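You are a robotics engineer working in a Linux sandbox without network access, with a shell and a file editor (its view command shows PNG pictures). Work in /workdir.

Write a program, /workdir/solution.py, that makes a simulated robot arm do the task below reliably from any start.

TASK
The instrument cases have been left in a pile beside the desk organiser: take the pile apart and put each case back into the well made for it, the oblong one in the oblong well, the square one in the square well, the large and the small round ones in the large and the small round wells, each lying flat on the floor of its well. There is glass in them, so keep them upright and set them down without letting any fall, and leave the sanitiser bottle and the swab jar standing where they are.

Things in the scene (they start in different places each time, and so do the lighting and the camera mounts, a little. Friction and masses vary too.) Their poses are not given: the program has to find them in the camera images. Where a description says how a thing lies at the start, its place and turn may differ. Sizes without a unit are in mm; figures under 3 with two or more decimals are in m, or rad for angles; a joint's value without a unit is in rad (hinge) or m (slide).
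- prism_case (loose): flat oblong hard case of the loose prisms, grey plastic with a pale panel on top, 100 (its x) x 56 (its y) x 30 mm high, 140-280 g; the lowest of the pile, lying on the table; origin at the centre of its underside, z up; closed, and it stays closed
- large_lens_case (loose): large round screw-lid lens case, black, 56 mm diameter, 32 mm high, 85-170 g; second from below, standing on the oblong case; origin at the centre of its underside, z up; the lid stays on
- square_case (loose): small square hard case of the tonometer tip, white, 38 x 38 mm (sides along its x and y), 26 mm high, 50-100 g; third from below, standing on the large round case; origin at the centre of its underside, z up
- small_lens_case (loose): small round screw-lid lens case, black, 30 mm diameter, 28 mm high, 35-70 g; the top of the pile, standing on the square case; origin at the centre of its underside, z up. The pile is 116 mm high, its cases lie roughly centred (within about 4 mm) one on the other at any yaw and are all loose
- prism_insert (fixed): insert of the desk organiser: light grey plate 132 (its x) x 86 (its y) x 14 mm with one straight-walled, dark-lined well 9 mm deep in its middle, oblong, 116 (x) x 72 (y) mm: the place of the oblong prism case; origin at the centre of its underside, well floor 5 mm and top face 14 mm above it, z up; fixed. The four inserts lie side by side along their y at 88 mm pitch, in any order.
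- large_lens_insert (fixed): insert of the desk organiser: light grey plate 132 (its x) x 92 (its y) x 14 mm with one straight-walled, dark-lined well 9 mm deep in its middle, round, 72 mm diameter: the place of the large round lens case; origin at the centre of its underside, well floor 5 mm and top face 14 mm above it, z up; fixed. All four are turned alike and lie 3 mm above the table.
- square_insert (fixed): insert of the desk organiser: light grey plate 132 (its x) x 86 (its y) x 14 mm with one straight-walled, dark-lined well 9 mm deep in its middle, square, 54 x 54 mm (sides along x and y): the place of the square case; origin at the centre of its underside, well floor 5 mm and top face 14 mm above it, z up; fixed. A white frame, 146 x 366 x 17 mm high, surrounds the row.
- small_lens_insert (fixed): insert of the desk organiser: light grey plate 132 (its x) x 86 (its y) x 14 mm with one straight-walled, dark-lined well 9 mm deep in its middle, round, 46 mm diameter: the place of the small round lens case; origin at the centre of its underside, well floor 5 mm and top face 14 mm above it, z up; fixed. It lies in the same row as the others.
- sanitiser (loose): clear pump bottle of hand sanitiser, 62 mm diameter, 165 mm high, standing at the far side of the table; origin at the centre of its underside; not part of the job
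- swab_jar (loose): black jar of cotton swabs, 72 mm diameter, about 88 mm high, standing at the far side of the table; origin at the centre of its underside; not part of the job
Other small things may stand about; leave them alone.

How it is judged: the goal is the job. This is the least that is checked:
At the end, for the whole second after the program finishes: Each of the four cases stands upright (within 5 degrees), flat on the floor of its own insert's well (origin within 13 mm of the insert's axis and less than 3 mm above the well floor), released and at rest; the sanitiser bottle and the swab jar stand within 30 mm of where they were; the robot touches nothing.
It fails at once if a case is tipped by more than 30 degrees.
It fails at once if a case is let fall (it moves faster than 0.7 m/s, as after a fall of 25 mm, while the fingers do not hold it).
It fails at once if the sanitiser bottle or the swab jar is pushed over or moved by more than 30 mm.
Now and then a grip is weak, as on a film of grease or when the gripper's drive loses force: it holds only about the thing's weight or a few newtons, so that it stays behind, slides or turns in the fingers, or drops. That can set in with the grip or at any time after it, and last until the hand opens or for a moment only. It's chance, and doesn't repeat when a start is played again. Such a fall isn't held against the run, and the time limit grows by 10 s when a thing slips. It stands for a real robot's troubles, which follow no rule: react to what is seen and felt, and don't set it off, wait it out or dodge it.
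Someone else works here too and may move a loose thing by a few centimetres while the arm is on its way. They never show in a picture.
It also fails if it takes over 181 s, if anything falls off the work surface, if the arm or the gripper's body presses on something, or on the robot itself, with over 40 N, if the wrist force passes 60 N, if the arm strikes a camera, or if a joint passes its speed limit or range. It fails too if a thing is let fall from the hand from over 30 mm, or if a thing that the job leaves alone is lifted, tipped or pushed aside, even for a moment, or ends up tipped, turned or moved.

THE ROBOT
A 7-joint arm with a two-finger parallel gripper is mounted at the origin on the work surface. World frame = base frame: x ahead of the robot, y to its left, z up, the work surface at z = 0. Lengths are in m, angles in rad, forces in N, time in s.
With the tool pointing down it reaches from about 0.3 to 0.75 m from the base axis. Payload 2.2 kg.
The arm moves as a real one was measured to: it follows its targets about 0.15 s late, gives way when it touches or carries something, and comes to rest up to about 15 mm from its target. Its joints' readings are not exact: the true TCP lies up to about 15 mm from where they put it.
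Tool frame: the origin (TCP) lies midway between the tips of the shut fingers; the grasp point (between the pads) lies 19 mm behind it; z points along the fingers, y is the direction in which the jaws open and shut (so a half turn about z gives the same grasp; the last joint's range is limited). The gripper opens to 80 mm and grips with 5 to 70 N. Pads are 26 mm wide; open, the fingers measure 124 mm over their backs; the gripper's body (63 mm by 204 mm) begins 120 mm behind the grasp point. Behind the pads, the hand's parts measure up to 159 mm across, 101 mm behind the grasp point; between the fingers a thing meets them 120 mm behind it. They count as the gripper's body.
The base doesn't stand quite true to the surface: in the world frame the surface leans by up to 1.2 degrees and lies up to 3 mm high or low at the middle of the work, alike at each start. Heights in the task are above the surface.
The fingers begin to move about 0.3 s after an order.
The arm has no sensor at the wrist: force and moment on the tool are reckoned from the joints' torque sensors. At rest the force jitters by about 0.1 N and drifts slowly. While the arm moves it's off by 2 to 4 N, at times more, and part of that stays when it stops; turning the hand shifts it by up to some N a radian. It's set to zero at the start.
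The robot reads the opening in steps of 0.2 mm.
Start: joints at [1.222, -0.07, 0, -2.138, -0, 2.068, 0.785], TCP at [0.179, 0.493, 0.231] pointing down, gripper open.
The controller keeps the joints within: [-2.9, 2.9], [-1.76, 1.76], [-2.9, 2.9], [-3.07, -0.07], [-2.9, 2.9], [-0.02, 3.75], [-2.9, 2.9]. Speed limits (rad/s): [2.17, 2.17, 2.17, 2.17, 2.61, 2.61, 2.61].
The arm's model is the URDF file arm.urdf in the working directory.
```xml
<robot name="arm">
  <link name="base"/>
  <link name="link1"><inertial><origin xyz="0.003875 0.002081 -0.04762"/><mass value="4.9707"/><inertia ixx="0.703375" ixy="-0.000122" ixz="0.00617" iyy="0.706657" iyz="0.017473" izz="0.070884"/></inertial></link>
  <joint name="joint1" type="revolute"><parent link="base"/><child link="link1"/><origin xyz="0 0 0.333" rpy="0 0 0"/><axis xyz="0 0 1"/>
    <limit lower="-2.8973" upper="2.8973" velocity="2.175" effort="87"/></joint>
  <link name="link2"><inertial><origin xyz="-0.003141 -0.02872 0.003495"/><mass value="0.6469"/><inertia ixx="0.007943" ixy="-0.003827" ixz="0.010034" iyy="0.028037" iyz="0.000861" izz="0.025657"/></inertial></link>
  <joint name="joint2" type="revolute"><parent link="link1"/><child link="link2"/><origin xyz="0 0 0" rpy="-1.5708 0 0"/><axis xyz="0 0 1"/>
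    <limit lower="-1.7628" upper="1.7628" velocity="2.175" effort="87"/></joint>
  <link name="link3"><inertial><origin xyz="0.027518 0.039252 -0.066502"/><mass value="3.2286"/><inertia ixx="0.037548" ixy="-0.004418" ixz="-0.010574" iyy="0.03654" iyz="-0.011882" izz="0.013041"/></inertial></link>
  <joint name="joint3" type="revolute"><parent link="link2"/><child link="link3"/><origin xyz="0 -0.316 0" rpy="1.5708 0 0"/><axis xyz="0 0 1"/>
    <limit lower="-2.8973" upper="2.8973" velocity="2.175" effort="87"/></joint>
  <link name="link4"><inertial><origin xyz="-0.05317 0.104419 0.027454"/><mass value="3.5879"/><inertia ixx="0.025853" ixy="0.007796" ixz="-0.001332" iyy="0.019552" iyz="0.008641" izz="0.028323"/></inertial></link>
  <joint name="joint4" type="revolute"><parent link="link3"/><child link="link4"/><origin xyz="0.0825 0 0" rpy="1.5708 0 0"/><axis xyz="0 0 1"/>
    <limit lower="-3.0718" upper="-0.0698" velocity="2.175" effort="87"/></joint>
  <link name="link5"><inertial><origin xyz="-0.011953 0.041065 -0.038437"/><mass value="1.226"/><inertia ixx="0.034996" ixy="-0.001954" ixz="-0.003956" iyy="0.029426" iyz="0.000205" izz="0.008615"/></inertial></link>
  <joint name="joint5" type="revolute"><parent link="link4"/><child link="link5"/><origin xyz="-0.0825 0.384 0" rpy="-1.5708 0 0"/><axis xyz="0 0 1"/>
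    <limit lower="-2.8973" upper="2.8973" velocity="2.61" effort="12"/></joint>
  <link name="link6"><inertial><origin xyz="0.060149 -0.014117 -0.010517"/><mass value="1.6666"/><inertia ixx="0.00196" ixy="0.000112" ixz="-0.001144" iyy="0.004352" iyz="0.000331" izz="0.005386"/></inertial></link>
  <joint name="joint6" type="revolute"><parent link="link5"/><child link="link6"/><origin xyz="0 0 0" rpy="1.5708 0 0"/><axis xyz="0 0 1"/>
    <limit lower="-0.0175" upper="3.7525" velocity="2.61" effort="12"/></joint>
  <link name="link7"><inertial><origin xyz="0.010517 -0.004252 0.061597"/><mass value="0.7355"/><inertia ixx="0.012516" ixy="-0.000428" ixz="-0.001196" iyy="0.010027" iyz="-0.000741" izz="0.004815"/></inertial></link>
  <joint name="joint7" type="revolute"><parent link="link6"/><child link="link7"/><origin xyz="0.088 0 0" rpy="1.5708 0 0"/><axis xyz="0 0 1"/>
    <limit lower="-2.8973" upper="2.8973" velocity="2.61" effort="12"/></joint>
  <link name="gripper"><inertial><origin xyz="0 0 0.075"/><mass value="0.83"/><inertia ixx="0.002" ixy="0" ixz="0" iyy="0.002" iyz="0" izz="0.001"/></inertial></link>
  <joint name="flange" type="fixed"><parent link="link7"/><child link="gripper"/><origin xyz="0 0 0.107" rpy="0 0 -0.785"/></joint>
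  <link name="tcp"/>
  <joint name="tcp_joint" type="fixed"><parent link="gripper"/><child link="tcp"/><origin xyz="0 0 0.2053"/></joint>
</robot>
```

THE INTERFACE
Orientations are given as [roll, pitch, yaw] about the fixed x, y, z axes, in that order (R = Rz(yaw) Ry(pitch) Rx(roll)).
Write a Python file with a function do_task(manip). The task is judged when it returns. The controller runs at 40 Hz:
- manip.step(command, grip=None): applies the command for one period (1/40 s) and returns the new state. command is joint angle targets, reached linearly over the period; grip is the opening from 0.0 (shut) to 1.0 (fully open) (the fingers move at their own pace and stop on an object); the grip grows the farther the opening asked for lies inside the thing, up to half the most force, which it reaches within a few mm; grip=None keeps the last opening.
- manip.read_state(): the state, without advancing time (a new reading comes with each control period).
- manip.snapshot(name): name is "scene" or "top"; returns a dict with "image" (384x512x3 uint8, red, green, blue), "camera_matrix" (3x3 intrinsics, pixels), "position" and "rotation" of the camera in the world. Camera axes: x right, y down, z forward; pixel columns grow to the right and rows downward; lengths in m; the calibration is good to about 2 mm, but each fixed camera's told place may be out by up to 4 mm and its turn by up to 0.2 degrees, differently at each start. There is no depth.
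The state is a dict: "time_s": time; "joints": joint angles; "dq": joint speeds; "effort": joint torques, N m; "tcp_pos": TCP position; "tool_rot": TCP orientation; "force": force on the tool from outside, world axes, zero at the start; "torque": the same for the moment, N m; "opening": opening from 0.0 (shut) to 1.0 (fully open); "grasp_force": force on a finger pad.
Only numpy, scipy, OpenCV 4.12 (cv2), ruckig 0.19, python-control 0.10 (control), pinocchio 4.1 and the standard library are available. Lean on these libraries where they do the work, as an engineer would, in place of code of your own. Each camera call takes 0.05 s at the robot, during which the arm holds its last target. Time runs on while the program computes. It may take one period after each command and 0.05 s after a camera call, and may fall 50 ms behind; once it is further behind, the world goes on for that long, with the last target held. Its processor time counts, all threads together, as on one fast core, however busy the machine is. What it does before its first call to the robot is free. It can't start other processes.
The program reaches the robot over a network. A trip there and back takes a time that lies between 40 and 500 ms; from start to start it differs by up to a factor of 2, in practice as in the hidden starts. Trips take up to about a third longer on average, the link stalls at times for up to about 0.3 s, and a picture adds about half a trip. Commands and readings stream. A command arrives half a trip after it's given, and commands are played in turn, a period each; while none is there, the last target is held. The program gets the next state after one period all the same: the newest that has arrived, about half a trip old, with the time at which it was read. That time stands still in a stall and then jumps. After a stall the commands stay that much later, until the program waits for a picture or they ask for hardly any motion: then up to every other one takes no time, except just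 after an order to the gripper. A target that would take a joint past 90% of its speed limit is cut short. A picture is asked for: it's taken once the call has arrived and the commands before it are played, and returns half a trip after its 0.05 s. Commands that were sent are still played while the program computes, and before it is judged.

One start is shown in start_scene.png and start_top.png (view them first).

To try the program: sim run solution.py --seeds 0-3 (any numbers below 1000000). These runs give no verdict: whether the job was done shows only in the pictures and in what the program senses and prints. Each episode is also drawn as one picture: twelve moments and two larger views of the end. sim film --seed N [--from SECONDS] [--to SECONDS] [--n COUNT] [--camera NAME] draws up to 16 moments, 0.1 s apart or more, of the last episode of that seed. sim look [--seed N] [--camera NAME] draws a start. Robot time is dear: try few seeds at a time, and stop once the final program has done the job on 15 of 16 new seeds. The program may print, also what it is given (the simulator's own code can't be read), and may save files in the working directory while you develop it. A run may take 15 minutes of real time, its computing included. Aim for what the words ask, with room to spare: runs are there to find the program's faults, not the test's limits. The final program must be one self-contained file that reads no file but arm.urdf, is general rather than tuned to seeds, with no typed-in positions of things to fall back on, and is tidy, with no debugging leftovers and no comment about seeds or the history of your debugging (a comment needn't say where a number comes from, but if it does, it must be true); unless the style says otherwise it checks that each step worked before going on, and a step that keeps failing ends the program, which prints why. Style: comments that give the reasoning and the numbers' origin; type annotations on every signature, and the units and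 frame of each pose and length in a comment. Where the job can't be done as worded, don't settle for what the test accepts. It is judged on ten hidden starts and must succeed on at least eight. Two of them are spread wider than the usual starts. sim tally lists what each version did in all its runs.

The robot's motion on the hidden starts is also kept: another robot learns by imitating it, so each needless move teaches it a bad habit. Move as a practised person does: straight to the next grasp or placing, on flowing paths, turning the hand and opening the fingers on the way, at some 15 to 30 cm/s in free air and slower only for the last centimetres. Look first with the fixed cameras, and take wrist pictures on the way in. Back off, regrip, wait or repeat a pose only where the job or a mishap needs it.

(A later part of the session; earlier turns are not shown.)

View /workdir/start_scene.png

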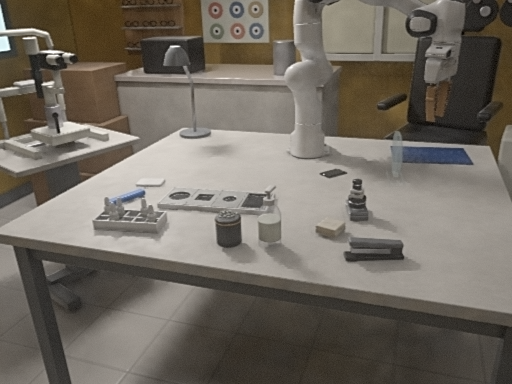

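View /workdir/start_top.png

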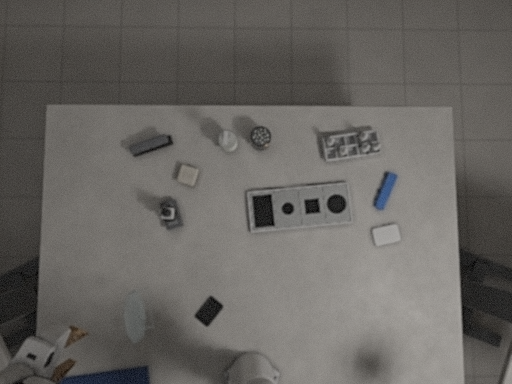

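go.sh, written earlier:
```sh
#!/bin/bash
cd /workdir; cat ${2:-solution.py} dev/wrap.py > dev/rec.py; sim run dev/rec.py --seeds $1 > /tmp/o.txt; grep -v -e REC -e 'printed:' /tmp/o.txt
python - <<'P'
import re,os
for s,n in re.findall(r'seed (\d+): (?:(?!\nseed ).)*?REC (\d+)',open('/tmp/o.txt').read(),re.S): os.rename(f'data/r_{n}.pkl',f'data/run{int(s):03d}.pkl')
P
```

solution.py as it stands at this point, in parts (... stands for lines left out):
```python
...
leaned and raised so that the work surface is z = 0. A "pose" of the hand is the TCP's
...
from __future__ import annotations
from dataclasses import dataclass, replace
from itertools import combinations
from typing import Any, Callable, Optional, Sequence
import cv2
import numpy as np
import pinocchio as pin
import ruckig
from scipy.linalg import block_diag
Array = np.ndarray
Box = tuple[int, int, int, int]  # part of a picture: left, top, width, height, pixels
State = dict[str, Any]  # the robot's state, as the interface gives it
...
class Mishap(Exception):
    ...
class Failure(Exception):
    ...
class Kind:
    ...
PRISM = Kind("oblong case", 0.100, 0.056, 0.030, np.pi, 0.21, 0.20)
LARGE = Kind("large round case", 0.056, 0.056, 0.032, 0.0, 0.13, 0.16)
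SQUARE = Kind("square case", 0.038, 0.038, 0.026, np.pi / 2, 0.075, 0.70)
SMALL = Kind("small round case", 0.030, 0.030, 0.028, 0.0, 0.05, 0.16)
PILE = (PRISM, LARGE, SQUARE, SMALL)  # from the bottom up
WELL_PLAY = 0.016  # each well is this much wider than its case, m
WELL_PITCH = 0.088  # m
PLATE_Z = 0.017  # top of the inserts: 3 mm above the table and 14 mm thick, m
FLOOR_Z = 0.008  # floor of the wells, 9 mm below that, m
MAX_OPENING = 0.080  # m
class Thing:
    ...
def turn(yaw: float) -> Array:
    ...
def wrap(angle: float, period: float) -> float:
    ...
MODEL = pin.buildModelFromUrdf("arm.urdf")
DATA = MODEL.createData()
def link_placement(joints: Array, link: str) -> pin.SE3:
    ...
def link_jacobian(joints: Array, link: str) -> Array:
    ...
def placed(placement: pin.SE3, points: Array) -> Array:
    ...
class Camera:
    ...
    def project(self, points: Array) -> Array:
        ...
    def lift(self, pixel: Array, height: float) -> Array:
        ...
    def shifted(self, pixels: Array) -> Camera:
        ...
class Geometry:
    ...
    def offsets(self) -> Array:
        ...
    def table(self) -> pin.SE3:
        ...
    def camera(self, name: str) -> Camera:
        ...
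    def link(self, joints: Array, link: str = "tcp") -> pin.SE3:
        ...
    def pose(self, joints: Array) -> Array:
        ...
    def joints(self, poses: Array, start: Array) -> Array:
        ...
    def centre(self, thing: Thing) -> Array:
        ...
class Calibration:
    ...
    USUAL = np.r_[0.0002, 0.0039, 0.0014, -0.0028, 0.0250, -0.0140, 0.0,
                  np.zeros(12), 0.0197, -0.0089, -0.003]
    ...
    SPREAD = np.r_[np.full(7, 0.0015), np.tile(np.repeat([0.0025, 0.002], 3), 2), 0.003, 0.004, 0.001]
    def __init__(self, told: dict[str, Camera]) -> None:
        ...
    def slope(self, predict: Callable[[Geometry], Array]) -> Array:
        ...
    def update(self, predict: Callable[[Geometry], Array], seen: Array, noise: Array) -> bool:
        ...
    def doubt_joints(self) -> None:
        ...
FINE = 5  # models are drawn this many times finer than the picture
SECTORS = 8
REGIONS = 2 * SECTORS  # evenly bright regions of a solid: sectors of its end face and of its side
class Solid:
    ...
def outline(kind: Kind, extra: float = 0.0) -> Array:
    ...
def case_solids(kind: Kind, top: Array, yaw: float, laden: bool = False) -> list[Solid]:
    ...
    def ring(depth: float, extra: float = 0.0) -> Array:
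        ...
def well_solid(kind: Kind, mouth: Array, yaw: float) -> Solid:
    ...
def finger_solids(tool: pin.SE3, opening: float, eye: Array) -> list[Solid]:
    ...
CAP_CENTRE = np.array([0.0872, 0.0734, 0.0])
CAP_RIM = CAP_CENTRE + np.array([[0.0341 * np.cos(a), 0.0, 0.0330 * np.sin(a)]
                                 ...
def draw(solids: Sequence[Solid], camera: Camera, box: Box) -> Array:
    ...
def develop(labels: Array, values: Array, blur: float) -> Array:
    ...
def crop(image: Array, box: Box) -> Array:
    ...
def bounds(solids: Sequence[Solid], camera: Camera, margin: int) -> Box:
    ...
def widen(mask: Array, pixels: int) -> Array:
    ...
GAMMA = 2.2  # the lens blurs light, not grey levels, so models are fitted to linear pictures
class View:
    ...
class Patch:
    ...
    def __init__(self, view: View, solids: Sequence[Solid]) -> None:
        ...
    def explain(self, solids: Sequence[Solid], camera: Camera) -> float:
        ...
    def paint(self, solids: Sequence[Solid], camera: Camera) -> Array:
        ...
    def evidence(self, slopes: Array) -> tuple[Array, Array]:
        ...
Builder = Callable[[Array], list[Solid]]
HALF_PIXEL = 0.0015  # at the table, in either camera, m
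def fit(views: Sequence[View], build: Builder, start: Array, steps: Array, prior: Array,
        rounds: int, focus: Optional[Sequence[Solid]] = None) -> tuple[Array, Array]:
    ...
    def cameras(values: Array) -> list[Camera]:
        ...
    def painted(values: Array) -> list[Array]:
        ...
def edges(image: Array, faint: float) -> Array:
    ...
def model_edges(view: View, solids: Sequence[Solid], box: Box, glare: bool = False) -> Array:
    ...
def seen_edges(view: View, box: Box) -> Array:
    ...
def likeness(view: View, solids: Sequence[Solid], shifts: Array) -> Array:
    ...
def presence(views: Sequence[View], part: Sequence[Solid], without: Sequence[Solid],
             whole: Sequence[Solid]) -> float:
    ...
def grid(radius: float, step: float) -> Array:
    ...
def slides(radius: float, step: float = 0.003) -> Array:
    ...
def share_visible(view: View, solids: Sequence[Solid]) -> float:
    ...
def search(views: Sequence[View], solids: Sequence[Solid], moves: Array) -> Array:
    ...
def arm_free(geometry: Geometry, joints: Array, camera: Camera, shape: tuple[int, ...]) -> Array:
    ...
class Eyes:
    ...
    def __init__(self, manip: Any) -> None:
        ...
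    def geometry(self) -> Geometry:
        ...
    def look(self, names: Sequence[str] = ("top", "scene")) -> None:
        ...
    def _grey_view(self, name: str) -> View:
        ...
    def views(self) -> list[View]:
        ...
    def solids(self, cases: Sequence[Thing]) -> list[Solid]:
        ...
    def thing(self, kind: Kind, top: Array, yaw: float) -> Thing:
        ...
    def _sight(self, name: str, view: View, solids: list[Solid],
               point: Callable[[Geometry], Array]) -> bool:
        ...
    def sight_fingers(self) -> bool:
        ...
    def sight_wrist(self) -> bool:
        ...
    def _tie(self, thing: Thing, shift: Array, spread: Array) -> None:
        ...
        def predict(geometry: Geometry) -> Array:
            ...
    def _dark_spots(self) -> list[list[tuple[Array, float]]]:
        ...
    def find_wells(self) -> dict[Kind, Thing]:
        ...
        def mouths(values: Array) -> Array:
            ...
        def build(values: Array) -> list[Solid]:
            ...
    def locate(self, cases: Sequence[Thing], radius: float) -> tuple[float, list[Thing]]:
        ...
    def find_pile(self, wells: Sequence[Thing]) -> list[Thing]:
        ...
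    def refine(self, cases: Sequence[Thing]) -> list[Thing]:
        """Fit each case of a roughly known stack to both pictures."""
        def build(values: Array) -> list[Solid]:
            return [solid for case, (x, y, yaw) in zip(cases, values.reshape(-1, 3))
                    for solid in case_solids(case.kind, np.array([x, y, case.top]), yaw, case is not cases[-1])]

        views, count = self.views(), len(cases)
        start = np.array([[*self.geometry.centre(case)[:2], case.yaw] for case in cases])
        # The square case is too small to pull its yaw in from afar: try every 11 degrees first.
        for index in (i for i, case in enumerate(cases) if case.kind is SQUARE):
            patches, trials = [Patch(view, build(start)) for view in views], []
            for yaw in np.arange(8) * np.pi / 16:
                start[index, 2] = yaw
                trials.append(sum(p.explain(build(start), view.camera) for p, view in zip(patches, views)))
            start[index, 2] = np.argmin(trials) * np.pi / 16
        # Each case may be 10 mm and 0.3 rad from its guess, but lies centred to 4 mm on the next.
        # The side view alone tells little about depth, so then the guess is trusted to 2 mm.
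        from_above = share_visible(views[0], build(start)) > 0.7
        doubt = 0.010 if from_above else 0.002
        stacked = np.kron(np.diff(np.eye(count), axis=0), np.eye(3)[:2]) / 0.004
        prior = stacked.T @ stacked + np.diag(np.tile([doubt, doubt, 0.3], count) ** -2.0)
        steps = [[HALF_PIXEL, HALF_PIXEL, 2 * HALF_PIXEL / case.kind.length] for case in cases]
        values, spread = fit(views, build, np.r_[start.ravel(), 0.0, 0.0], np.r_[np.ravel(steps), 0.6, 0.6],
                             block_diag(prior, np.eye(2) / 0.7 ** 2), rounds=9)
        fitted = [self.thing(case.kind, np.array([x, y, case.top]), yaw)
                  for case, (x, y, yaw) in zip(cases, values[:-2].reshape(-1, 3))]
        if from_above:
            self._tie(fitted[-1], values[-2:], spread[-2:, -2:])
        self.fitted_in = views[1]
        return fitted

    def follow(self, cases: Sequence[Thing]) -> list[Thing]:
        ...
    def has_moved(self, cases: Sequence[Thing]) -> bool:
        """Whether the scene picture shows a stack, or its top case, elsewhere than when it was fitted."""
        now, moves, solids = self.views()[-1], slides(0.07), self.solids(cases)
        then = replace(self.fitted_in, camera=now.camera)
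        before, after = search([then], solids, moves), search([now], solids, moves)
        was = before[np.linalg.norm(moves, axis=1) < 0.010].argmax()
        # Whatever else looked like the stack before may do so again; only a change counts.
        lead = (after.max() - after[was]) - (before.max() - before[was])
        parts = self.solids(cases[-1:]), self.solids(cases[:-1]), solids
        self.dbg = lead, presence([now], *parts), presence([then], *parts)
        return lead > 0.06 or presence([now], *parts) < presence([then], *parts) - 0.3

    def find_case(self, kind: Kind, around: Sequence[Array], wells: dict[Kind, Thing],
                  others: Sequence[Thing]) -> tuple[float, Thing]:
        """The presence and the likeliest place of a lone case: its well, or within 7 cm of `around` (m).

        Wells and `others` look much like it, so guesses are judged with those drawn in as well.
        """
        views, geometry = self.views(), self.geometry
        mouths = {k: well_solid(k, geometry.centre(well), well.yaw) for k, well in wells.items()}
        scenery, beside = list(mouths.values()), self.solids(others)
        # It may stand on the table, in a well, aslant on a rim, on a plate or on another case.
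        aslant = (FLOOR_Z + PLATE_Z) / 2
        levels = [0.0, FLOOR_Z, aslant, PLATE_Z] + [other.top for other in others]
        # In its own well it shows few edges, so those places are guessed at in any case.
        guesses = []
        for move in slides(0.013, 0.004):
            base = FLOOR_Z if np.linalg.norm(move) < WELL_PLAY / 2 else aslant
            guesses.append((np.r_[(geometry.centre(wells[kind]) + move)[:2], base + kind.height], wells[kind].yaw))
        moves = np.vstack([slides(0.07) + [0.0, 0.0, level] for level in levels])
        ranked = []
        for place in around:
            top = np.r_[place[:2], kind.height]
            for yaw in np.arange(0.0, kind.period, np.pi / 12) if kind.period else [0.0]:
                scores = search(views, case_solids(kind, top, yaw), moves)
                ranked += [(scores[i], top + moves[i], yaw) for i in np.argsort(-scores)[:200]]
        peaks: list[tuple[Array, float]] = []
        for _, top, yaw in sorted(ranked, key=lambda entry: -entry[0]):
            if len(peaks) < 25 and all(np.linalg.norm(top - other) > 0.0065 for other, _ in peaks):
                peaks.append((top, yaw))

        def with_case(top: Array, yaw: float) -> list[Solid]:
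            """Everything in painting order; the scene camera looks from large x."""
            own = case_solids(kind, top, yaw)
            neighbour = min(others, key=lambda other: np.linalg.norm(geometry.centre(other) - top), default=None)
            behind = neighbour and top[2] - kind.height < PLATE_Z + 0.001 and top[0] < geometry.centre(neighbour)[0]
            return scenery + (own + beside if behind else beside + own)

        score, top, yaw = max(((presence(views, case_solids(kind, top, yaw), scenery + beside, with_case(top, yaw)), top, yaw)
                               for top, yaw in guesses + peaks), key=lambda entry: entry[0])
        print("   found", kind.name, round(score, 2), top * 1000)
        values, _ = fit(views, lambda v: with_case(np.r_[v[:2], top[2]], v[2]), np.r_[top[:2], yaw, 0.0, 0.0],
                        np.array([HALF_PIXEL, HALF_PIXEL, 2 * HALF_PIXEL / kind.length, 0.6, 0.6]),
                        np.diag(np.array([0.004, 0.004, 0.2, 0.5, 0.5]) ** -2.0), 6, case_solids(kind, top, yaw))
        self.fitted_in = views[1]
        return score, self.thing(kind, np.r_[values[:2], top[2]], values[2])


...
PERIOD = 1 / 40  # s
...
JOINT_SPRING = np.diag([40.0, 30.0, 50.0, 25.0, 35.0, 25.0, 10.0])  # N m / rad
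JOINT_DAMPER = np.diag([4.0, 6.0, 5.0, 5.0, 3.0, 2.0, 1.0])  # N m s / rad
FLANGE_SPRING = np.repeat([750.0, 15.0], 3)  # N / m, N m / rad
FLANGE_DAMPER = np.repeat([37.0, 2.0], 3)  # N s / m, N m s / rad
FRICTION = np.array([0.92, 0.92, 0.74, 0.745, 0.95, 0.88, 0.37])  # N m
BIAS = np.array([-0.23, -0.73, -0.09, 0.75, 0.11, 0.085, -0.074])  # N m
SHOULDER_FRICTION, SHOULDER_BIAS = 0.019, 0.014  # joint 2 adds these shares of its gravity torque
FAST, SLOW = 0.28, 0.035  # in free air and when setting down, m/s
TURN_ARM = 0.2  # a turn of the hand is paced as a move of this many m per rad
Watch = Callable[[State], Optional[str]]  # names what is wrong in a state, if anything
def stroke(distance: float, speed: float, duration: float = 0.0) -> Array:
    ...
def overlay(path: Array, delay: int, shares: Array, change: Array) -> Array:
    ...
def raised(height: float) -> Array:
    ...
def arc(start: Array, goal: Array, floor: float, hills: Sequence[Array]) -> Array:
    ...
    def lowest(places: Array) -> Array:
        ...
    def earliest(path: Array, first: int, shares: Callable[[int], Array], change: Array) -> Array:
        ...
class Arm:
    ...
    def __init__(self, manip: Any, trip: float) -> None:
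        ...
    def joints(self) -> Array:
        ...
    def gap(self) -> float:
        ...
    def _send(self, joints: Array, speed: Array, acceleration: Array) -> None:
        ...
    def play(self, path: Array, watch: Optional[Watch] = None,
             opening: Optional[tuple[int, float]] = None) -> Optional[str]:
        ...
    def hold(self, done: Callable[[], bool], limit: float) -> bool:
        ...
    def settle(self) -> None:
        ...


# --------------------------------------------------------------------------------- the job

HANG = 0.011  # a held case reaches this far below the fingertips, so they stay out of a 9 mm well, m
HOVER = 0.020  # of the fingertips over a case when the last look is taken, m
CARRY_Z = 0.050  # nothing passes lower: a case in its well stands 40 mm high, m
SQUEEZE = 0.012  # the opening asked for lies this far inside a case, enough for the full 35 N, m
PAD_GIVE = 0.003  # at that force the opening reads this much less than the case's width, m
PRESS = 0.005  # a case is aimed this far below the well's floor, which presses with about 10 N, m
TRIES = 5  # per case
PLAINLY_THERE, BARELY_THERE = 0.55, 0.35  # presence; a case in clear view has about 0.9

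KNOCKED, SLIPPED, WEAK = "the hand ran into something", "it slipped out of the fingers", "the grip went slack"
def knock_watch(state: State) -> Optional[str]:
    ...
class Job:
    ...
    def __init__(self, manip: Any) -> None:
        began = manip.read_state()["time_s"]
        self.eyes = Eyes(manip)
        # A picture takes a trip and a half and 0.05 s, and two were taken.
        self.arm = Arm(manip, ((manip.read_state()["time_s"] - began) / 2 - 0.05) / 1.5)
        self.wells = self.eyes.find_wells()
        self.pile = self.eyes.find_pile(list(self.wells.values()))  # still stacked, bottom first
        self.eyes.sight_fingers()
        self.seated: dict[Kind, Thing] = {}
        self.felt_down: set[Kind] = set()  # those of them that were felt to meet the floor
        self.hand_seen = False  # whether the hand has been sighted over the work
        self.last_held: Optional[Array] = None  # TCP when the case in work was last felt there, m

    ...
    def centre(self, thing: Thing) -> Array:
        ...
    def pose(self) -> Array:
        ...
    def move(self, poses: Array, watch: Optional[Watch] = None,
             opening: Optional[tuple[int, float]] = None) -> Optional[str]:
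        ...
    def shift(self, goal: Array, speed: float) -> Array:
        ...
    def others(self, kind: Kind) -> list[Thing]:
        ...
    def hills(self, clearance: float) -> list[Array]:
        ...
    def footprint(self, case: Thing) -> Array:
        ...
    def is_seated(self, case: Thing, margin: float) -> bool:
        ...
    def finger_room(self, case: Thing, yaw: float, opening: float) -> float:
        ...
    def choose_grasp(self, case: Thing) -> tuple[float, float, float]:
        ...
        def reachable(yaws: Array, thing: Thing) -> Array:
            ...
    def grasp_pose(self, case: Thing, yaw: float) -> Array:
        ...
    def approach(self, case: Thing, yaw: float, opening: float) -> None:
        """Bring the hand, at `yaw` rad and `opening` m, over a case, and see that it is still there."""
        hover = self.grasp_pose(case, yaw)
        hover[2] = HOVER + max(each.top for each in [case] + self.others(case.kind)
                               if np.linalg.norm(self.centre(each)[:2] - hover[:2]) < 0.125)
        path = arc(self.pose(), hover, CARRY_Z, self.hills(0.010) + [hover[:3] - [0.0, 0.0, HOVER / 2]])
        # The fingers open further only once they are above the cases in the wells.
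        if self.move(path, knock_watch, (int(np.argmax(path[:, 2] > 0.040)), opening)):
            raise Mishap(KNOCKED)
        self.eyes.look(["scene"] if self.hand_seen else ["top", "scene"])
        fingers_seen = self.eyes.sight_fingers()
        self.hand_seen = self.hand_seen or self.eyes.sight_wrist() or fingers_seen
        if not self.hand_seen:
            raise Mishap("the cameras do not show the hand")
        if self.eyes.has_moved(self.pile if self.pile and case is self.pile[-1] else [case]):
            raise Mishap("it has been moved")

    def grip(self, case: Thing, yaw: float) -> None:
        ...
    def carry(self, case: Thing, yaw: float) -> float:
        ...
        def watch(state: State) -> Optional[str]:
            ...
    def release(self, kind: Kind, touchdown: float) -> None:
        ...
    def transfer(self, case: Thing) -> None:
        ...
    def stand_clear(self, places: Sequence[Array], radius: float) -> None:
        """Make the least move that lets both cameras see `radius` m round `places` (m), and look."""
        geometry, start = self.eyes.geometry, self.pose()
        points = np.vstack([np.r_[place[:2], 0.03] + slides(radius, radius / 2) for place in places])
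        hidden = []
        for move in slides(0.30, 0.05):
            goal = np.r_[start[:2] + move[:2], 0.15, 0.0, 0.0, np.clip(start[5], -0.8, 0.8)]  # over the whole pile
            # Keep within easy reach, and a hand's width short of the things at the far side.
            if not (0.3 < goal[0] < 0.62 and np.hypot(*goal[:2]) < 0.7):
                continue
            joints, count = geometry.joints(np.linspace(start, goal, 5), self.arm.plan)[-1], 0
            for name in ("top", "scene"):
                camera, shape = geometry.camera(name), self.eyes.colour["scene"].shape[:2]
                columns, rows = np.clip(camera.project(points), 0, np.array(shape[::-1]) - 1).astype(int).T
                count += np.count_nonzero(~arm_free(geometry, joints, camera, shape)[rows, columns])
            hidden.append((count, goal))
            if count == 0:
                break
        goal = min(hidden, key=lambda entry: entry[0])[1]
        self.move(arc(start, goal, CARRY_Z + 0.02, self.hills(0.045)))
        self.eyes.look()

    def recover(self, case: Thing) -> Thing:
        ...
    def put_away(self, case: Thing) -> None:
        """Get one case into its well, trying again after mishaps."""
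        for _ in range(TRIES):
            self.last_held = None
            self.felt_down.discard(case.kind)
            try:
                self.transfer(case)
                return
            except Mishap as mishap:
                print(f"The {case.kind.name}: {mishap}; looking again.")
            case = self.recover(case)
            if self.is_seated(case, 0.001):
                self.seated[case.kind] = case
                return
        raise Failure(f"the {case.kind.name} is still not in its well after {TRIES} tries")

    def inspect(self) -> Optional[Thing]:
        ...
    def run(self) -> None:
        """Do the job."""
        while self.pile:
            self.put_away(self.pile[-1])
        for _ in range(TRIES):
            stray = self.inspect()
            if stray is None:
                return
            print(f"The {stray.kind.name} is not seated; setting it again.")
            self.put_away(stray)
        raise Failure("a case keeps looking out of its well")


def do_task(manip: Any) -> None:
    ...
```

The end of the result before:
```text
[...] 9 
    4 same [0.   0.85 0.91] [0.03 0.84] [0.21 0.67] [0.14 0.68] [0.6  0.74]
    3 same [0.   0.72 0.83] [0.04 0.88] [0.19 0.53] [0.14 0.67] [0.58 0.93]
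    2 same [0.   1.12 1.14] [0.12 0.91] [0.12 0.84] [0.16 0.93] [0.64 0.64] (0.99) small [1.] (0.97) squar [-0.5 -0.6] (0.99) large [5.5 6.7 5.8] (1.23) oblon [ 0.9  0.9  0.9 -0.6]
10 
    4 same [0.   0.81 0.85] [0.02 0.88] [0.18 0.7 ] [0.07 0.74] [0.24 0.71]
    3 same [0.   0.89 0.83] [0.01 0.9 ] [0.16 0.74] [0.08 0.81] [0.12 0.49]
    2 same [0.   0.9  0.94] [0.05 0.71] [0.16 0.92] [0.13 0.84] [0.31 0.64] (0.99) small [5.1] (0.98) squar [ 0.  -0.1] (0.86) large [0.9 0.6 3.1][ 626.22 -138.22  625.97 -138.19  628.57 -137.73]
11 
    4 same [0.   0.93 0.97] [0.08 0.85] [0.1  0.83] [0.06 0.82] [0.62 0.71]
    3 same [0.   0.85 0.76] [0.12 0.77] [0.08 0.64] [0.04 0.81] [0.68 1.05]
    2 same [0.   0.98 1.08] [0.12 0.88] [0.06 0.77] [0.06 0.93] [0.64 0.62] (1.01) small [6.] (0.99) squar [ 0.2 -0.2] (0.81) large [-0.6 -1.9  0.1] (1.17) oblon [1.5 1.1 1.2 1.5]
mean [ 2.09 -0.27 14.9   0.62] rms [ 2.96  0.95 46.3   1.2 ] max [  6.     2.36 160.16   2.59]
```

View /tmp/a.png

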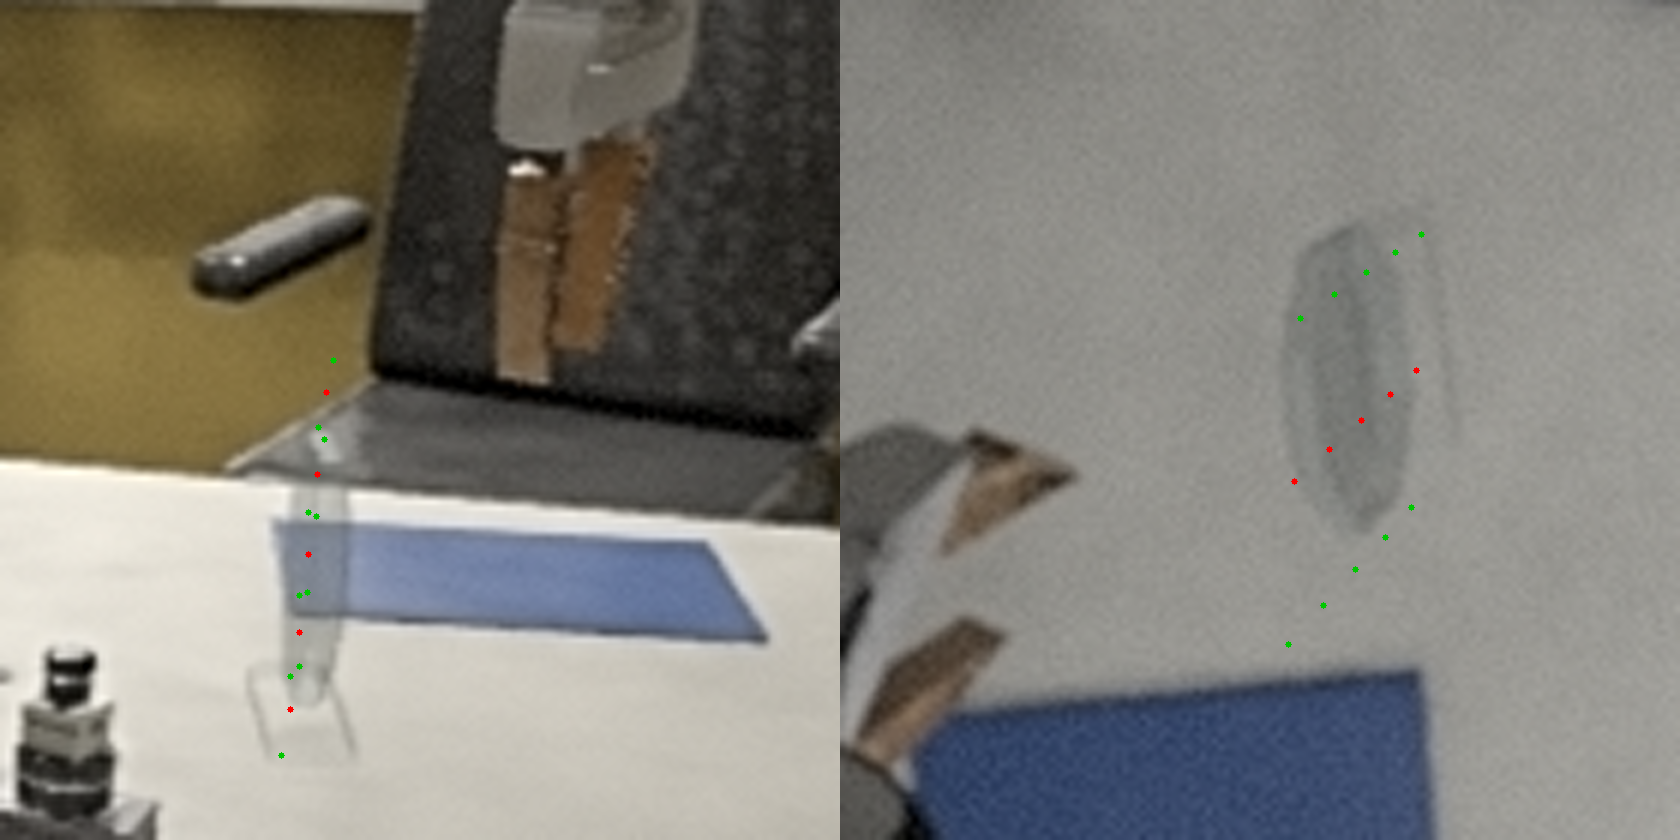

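```bash
cd /workdir; python - <<'E'
s=open('solution.py').read()
def rep(a,b):
    global s
    assert s.count(a)>=1,a
    s=s.replace(a,b)
a=s.index("        now, moves, solids = self.views()[-1]"); b=s.index("    def find_case")
s=s[:a]+'''        now, moves = self.views()[-1], slides(0.07)
        then = replace(self.fitted_in, camera=now.camera)
        # From the side, the white case by itself is too like the table to be told.
        for part in [cases] if cases[-1].kind is SQUARE else [cases, cases[-1:]]:
            before, after = (search([view], self.solids(part), moves) for view in (then, now))
            was = before[np.linalg.norm(moves, axis=1) < 0.010].argmax()
            # Whatever else looked like it before may do so again; only a change counts. At rest
            # this figure stays below about 0.03, and 15 mm straight away from the camera gives 0.1.
            if (after.max() - after[was]) - (before.max() - before[was]) > 0.06:
                return True
        return False

'''+s[b:]
a=s.index("        score, top, yaw = max(((presence"); b=s.index("        self.fitted_in = views[1]\n        return score")
s=s[:a]+'''        judged = sorted(((presence(views, case_solids(kind, top, yaw), scenery + beside, with_case(top, yaw)), top, yaw)
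                         for top, yaw in guesses + peaks), key=lambda entry: -entry[0])
        score, best, yaw = judged[0]
        print("   found", kind.name, round(score, 2), best * 1000)
        # Among the good guesses close to the best, let the brightness of every pixel decide.
        close = [(top, yaw) for _, top, yaw in judged if np.linalg.norm(top - best) < 0.013][:12]
        focus = [solid for top, yaw in close for solid in case_solids(kind, top, yaw)[:1]]
        patches = [Patch(view, focus) for view in views]
        top, yaw = min(close, key=lambda guess: sum(patch.explain(with_case(*guess), view.camera)
                                                    for patch, view in zip(patches, views)))
        values, _ = fit(views, lambda v: with_case(np.r_[v[:2], top[2]], v[2]), np.r_[top[:2], yaw, 0.0, 0.0],
                        np.array([HALF_PIXEL, HALF_PIXEL, 2 * HALF_PIXEL / kind.length, 0.6, 0.6]),
                        np.diag(np.array([0.004, 0.004, 0.2, 0.5, 0.5]) ** -2.0), 6, focus)
'''+s[b:]
rep('''        path = arc(self.pose(), hover, CARRY_Z, self.hills(0.010) + [hover[:3] - [0.0, 0.0, HOVER / 2]])
''','''        # A hand that starts high stays so at first: only the work itself is known to be low.
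        start = self.pose()
        path = arc(start, hover, CARRY_Z, self.hills(0.010) + [end[:3] - [0.0, 0.0, 0.010] for end in (start, hover)])
''')
rep("start[:2] + move[:2], 0.15, 0.0, 0.0, np.clip(start[5], -0.8, 0.8)]  # over the whole pile","start[:2] + move[:2], CLEAR_Z, 0.0, 0.0, np.clip(start[5], -0.8, 0.8)]")
rep("SQUEEZE = 0.012","CLEAR_Z = 0.21  # of the hand when it stands clear: above the bottle and such things, m\nSQUEEZE = 0.012")
rep('''        if self.eyes.has_moved(self.pile if self.pile and case is self.pile[-1] else [case]):
            raise Mishap("it has been moved")
''','''        # After two alarms that were looked into, a third is more likely a trick of the light.
        if self.alarms < 2 and self.eyes.has_moved(self.pile if self.pile and case is self.pile[-1] else [case]):
            self.alarms += 1
            raise Mishap("it seems to have been moved")
''')
rep("        self.last_held: Optional","        self.alarms = 0  # times that the case in work has seemed to be moved\n        self.last_held: Optional")
rep("        for _ in range(TRIES):\n            self.last_held","        self.alarms = 0\n        for _ in range(TRIES):\n            self.last_held")
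open('solution.py','w').write(s)
E
OMP_NUM_THREADS=1 python dev/replay.py | cut -c1-170
cat > dev/inject.py <<'E'

_carry=Job.carry; _appr=Job.approach; _done=set()
def _c(self,case,yaw):
    k=case.kind
    if k in _done or k.name not in PLAN: return _carry(self,case,yaw)
    _done.add(k); mode=PLAN[k.name]; w=self.wells[k]; W=self.centre(w); s=self.pose(); u=(W-s[:3])[:2]; u/=np.linalg.norm(u)
    if mode[0]=='rim':
        self.wells[k]=self.eyes.thing(k,W+mode[1],w.yaw); r=_carry(self,case,yaw); self.wells[k]=w; return r
    if mode[0]=='table': g=np.r_[s[:2]+u*mode[1],HANG+.001,0,0,mode[2]]
    if mode[0]=='plate': g=np.r_[W[:2]+mode[1],PLATE_Z+HANG+.001,0,0,mode[2]]
    if mode[0]=='pile': g=s+np.r_[mode[1],0.001,0,0,mode[2]]
    self.arm.load=k.mass; self.move(arc(s,g+raised(.01),g[2]+.02 if mode[0]=='pile' else .06,self.hills(.025))); self.move(self.shift(g,SLOW)); self.arm.settle()
    self.arm.opening=k.width+.012; self.arm.load=0; self.arm.hold(lambda:False,.8); self.move(self.shift(g+raised(.05),FAST))
    print('INJECTED',k.name,g*1000); self.last_held=g[:3]+[.02,-.02,0]; raise Mishap(SLIPPED)
Job.carry=_c
E
mk(){ (cat solution.py; echo "PLAN=$2"; cat dev/inject.py) > dev/inj.py; dev/go.sh $1 dev/inj.py | cut -c1-120; }
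mk 12 "{'small round case':('table',.075,0.),'square case':('plate',[.045,.02],.5),'large round case':('rim',[-.011,0,0]),'oblong case':('rim',[.012,0,0])}"
mk 13 "{'small round case':('rim',[.011,0,0]),'square case':('table',.08,.3),'large round case':('pile',[.018,.005],0),'oblong case':('table',.05,.9)}"
```

```text
0  (0.83) small [3.3] (1.06) squar [-1.  -1.1] (1.02) large [0.6 0.7 1.4] (1.14) oblon [1.2 1.4 1.2 0.9]
1  (1.05) small [-0.9] (1.07) squar [-0.9 -1. ] (1.09) large [-0.8 -0.9 -1. ] (1.26) oblon [ 0.3  0.  -0.2 -0.3]
2  (0.83) small [6.7] (0.98) squar [-0.1 -0. ] (0.49) large [163.4 163.3 164. ][ 630.99 -202.59  630.92 -202.39  631.72 -201.87]
3  (1.00) small [-0.2] (1.06) squar [1.4 1.3] (0.91) large [2.2 1.9 2.9] (1.20) oblon [1.4 1.2 0.9 0.4]
4  (1.02) small [1.3] (0.98) squar [-0.4 -0.5] (0.66) large [2.3 2.7 3.3] (1.12) oblon [1.2 1.1 0.8 0.4]
5  (1.16) small [1.3] (1.11) squar [0.2 0.5] (1.09) large [-1.3  0.4  0.9] (1.16) oblon [0.8 1.7 1.7 0.6]
6  (1.03) small [-0.8] (1.04) squar [ 0.3 -0.6] (0.95) large [1.  0.5 1.2] (1.26) oblon [ 0.1 -0.3 -0.1 -0.5]
7  (1.03) small [2.3] (1.00) squar [-0.2 -0.5] (0.89) large [-0.1 -0.4 -0.2] (1.29) oblon [ 0.1 -0.7  0.6  0. ]
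8  (0.97) small [2.6] (1.06) squar [-0.9 -0.6] (1.04) large [0.9 1.5 3. ] (1.08) oblon [1.8 2.1 2.  2.1]
9  (0.99) small [-1.1] (0.97) squar [-0.5 -0.6] (0.99) large [-0.7  0.5 -0.3] (1.23) oblon [ 0.9  0.8  0.9 -0.6]
10  (0.99) small [2.2] (0.98) squar [ 0.1 -0. ] (0.86) large [1.  0.7 3.3][ 626.22 -138.22  625.97 -138.19  628.57 -137.73]
11  (1.01) small [5.8] (0.99) squar [ 0.1 -0.3] (0.81) large [-0.5 -1.8  0.1] (1.17) oblon [1.3 1.  1.1 1.3]
mean [ 1.87 -0.29 14.88  0.43] rms [ 3.06  0.68 47.39  0.91] max [  6.68   1.26 164.03   2.06]
seed 12: ran (63.47 s, 4.92 s of it while the program computed)
  peaks (forces smoothed over 0.04 s; joint_speed as a share of its limit): {'wrist_N': 10.28, 'joint_speed': 0.56}
      grip True 26.7 0.0
    INJECTED small round case [618.93 135.02  12.     0.     0.     0.  ]
    The small round case: it slipped out of the fingers; looking again.
       found small round case 0.96 [617.93 133.02  28.  ]
       spare -92.0 [15.76 98.79 11.  ] -0.055
      grip True 26.7 0.6
      down None [-0.44 -0.74  5.39 -0.52  0.67 -1.9 ] 23.8 35 19.7
      B True True [-0.83 -0.6 ]
    The small round case: it touched down 5 mm high; looking again.
       found small round case 0.76 [601.09  30.97  36.  ]
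       spare 7.3 [-0.56 -0.33 19.  ] 0.019
      grip True 34.9 -0.0
    INJECTED square case [ 626.25 -121.29   29.      0.      0.    500.  ]
    The square case: it slipped out of the fingers; looking again.
       found square case 0.71 [ 589.25 -133.21   38.5 ]
       spare -0.8 [-5.49  3.13 21.5 ] 0.171
      grip False 26.0 0.3
    The square case: the grasp did not take; looking again.
       found square case 0.69 [ 569.22 -145.28   38.5 ]
       spare -1.6 [-6.24 -1.4  21.5 ] 0.215
      grip False 26.0 0.2
    The square case: the grasp did not take; looking again.
       found square case 0.68 [ 589.22 -133.24   38.5 ]
       spare -1.0 [-5.71  3.3  21.5 ] 0.166
      grip False 26.0 0.0
    The square case: the grasp did not take; looking again.
       found square case 0.68 [ 589.25 -133.27   38.5 ]
       spare -0.7 [-5.87  3.45 21.5 ] 0.136
      grip False 26.0 0.1
    The square case: the grasp did not take; looking again.
       found square case 0.7 [ 589.27 -133.28   38.5 ]
       spare -1.4 [-6.08  2.92 21.5 ] 0.175
    Stopped: the square case is still not in its well after 5 tries.
seed 12 drawn, picture: /workdir/pics/film_38_12.png
1 run
seed 13: ran (52.54 s, 3.07 s of it while the program computed)
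  peaks (forces smoothed over 0.04 s; joint_speed as a share of its limit): {'wrist_N': 16.82, 'joint_speed': 0.61}
      grip True 26.7 -0.1
      down None [-0.41 -0.65  7.27  0.76  0.76  0.93] 26.7 35 8.3
      B True True [9.71 0.  ]
    The small round case: it touched down 7 mm high; looking again.
       found small round case 0.93 [537.55 -47.45  36.  ]
       spare 3.4 [ 4.09 -1.75 19.  ] 0.076
      grip True 35.7 0.1
    INJECTED square case [562.62 169.98  12.     0.     0.   300.  ]
    The square case: it slipped out of the fingers; looking again.
       found square case 0.98 [582.62 161.98  26.  ]
       spare -471.6 [ 74.9  466.92   9.  ] 0.668
      grip False 26.2 15.4
    The square case: the grasp did not take; looking again.
       found square case 1.0 [598.83 160.23  26.  ]
       spare -470.3 [ 77.91 466.78   9.  ] 0.407
      grip False 26.2 14.5
    The square case: the grasp did not take; looking again.
       found square case 0.98 [601.75 160.15  26.  ]
       spare -472.8 [ 80.08 469.88  17.  ] 0.318
      grip True 34.7 0.2
      down None [  5.58  -1.19   8.27  -6.2  -15.79   0.48] 34.7 35 43.2
      B True True [ 4.42 -1.33]
    The square case: it touched down 8 mm high; looking again.
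       found square case 0.88 [ 497.28 -309.13   38.5 ]
       spare -4.2 [-11.4    2.75  21.5 ] -0.032
    The square case: it seems to have been moved; looking again.
       found square case 0.87 [ 497.29 -309.19   38.5 ]
       spare -4.2 [-11.46   2.81  21.5 ] -0.026
    Stopped: the square case is still not in its well after 5 tries.
seed 13 drawn, picture: /workdir/pics/film_39_13.png
1 run
```

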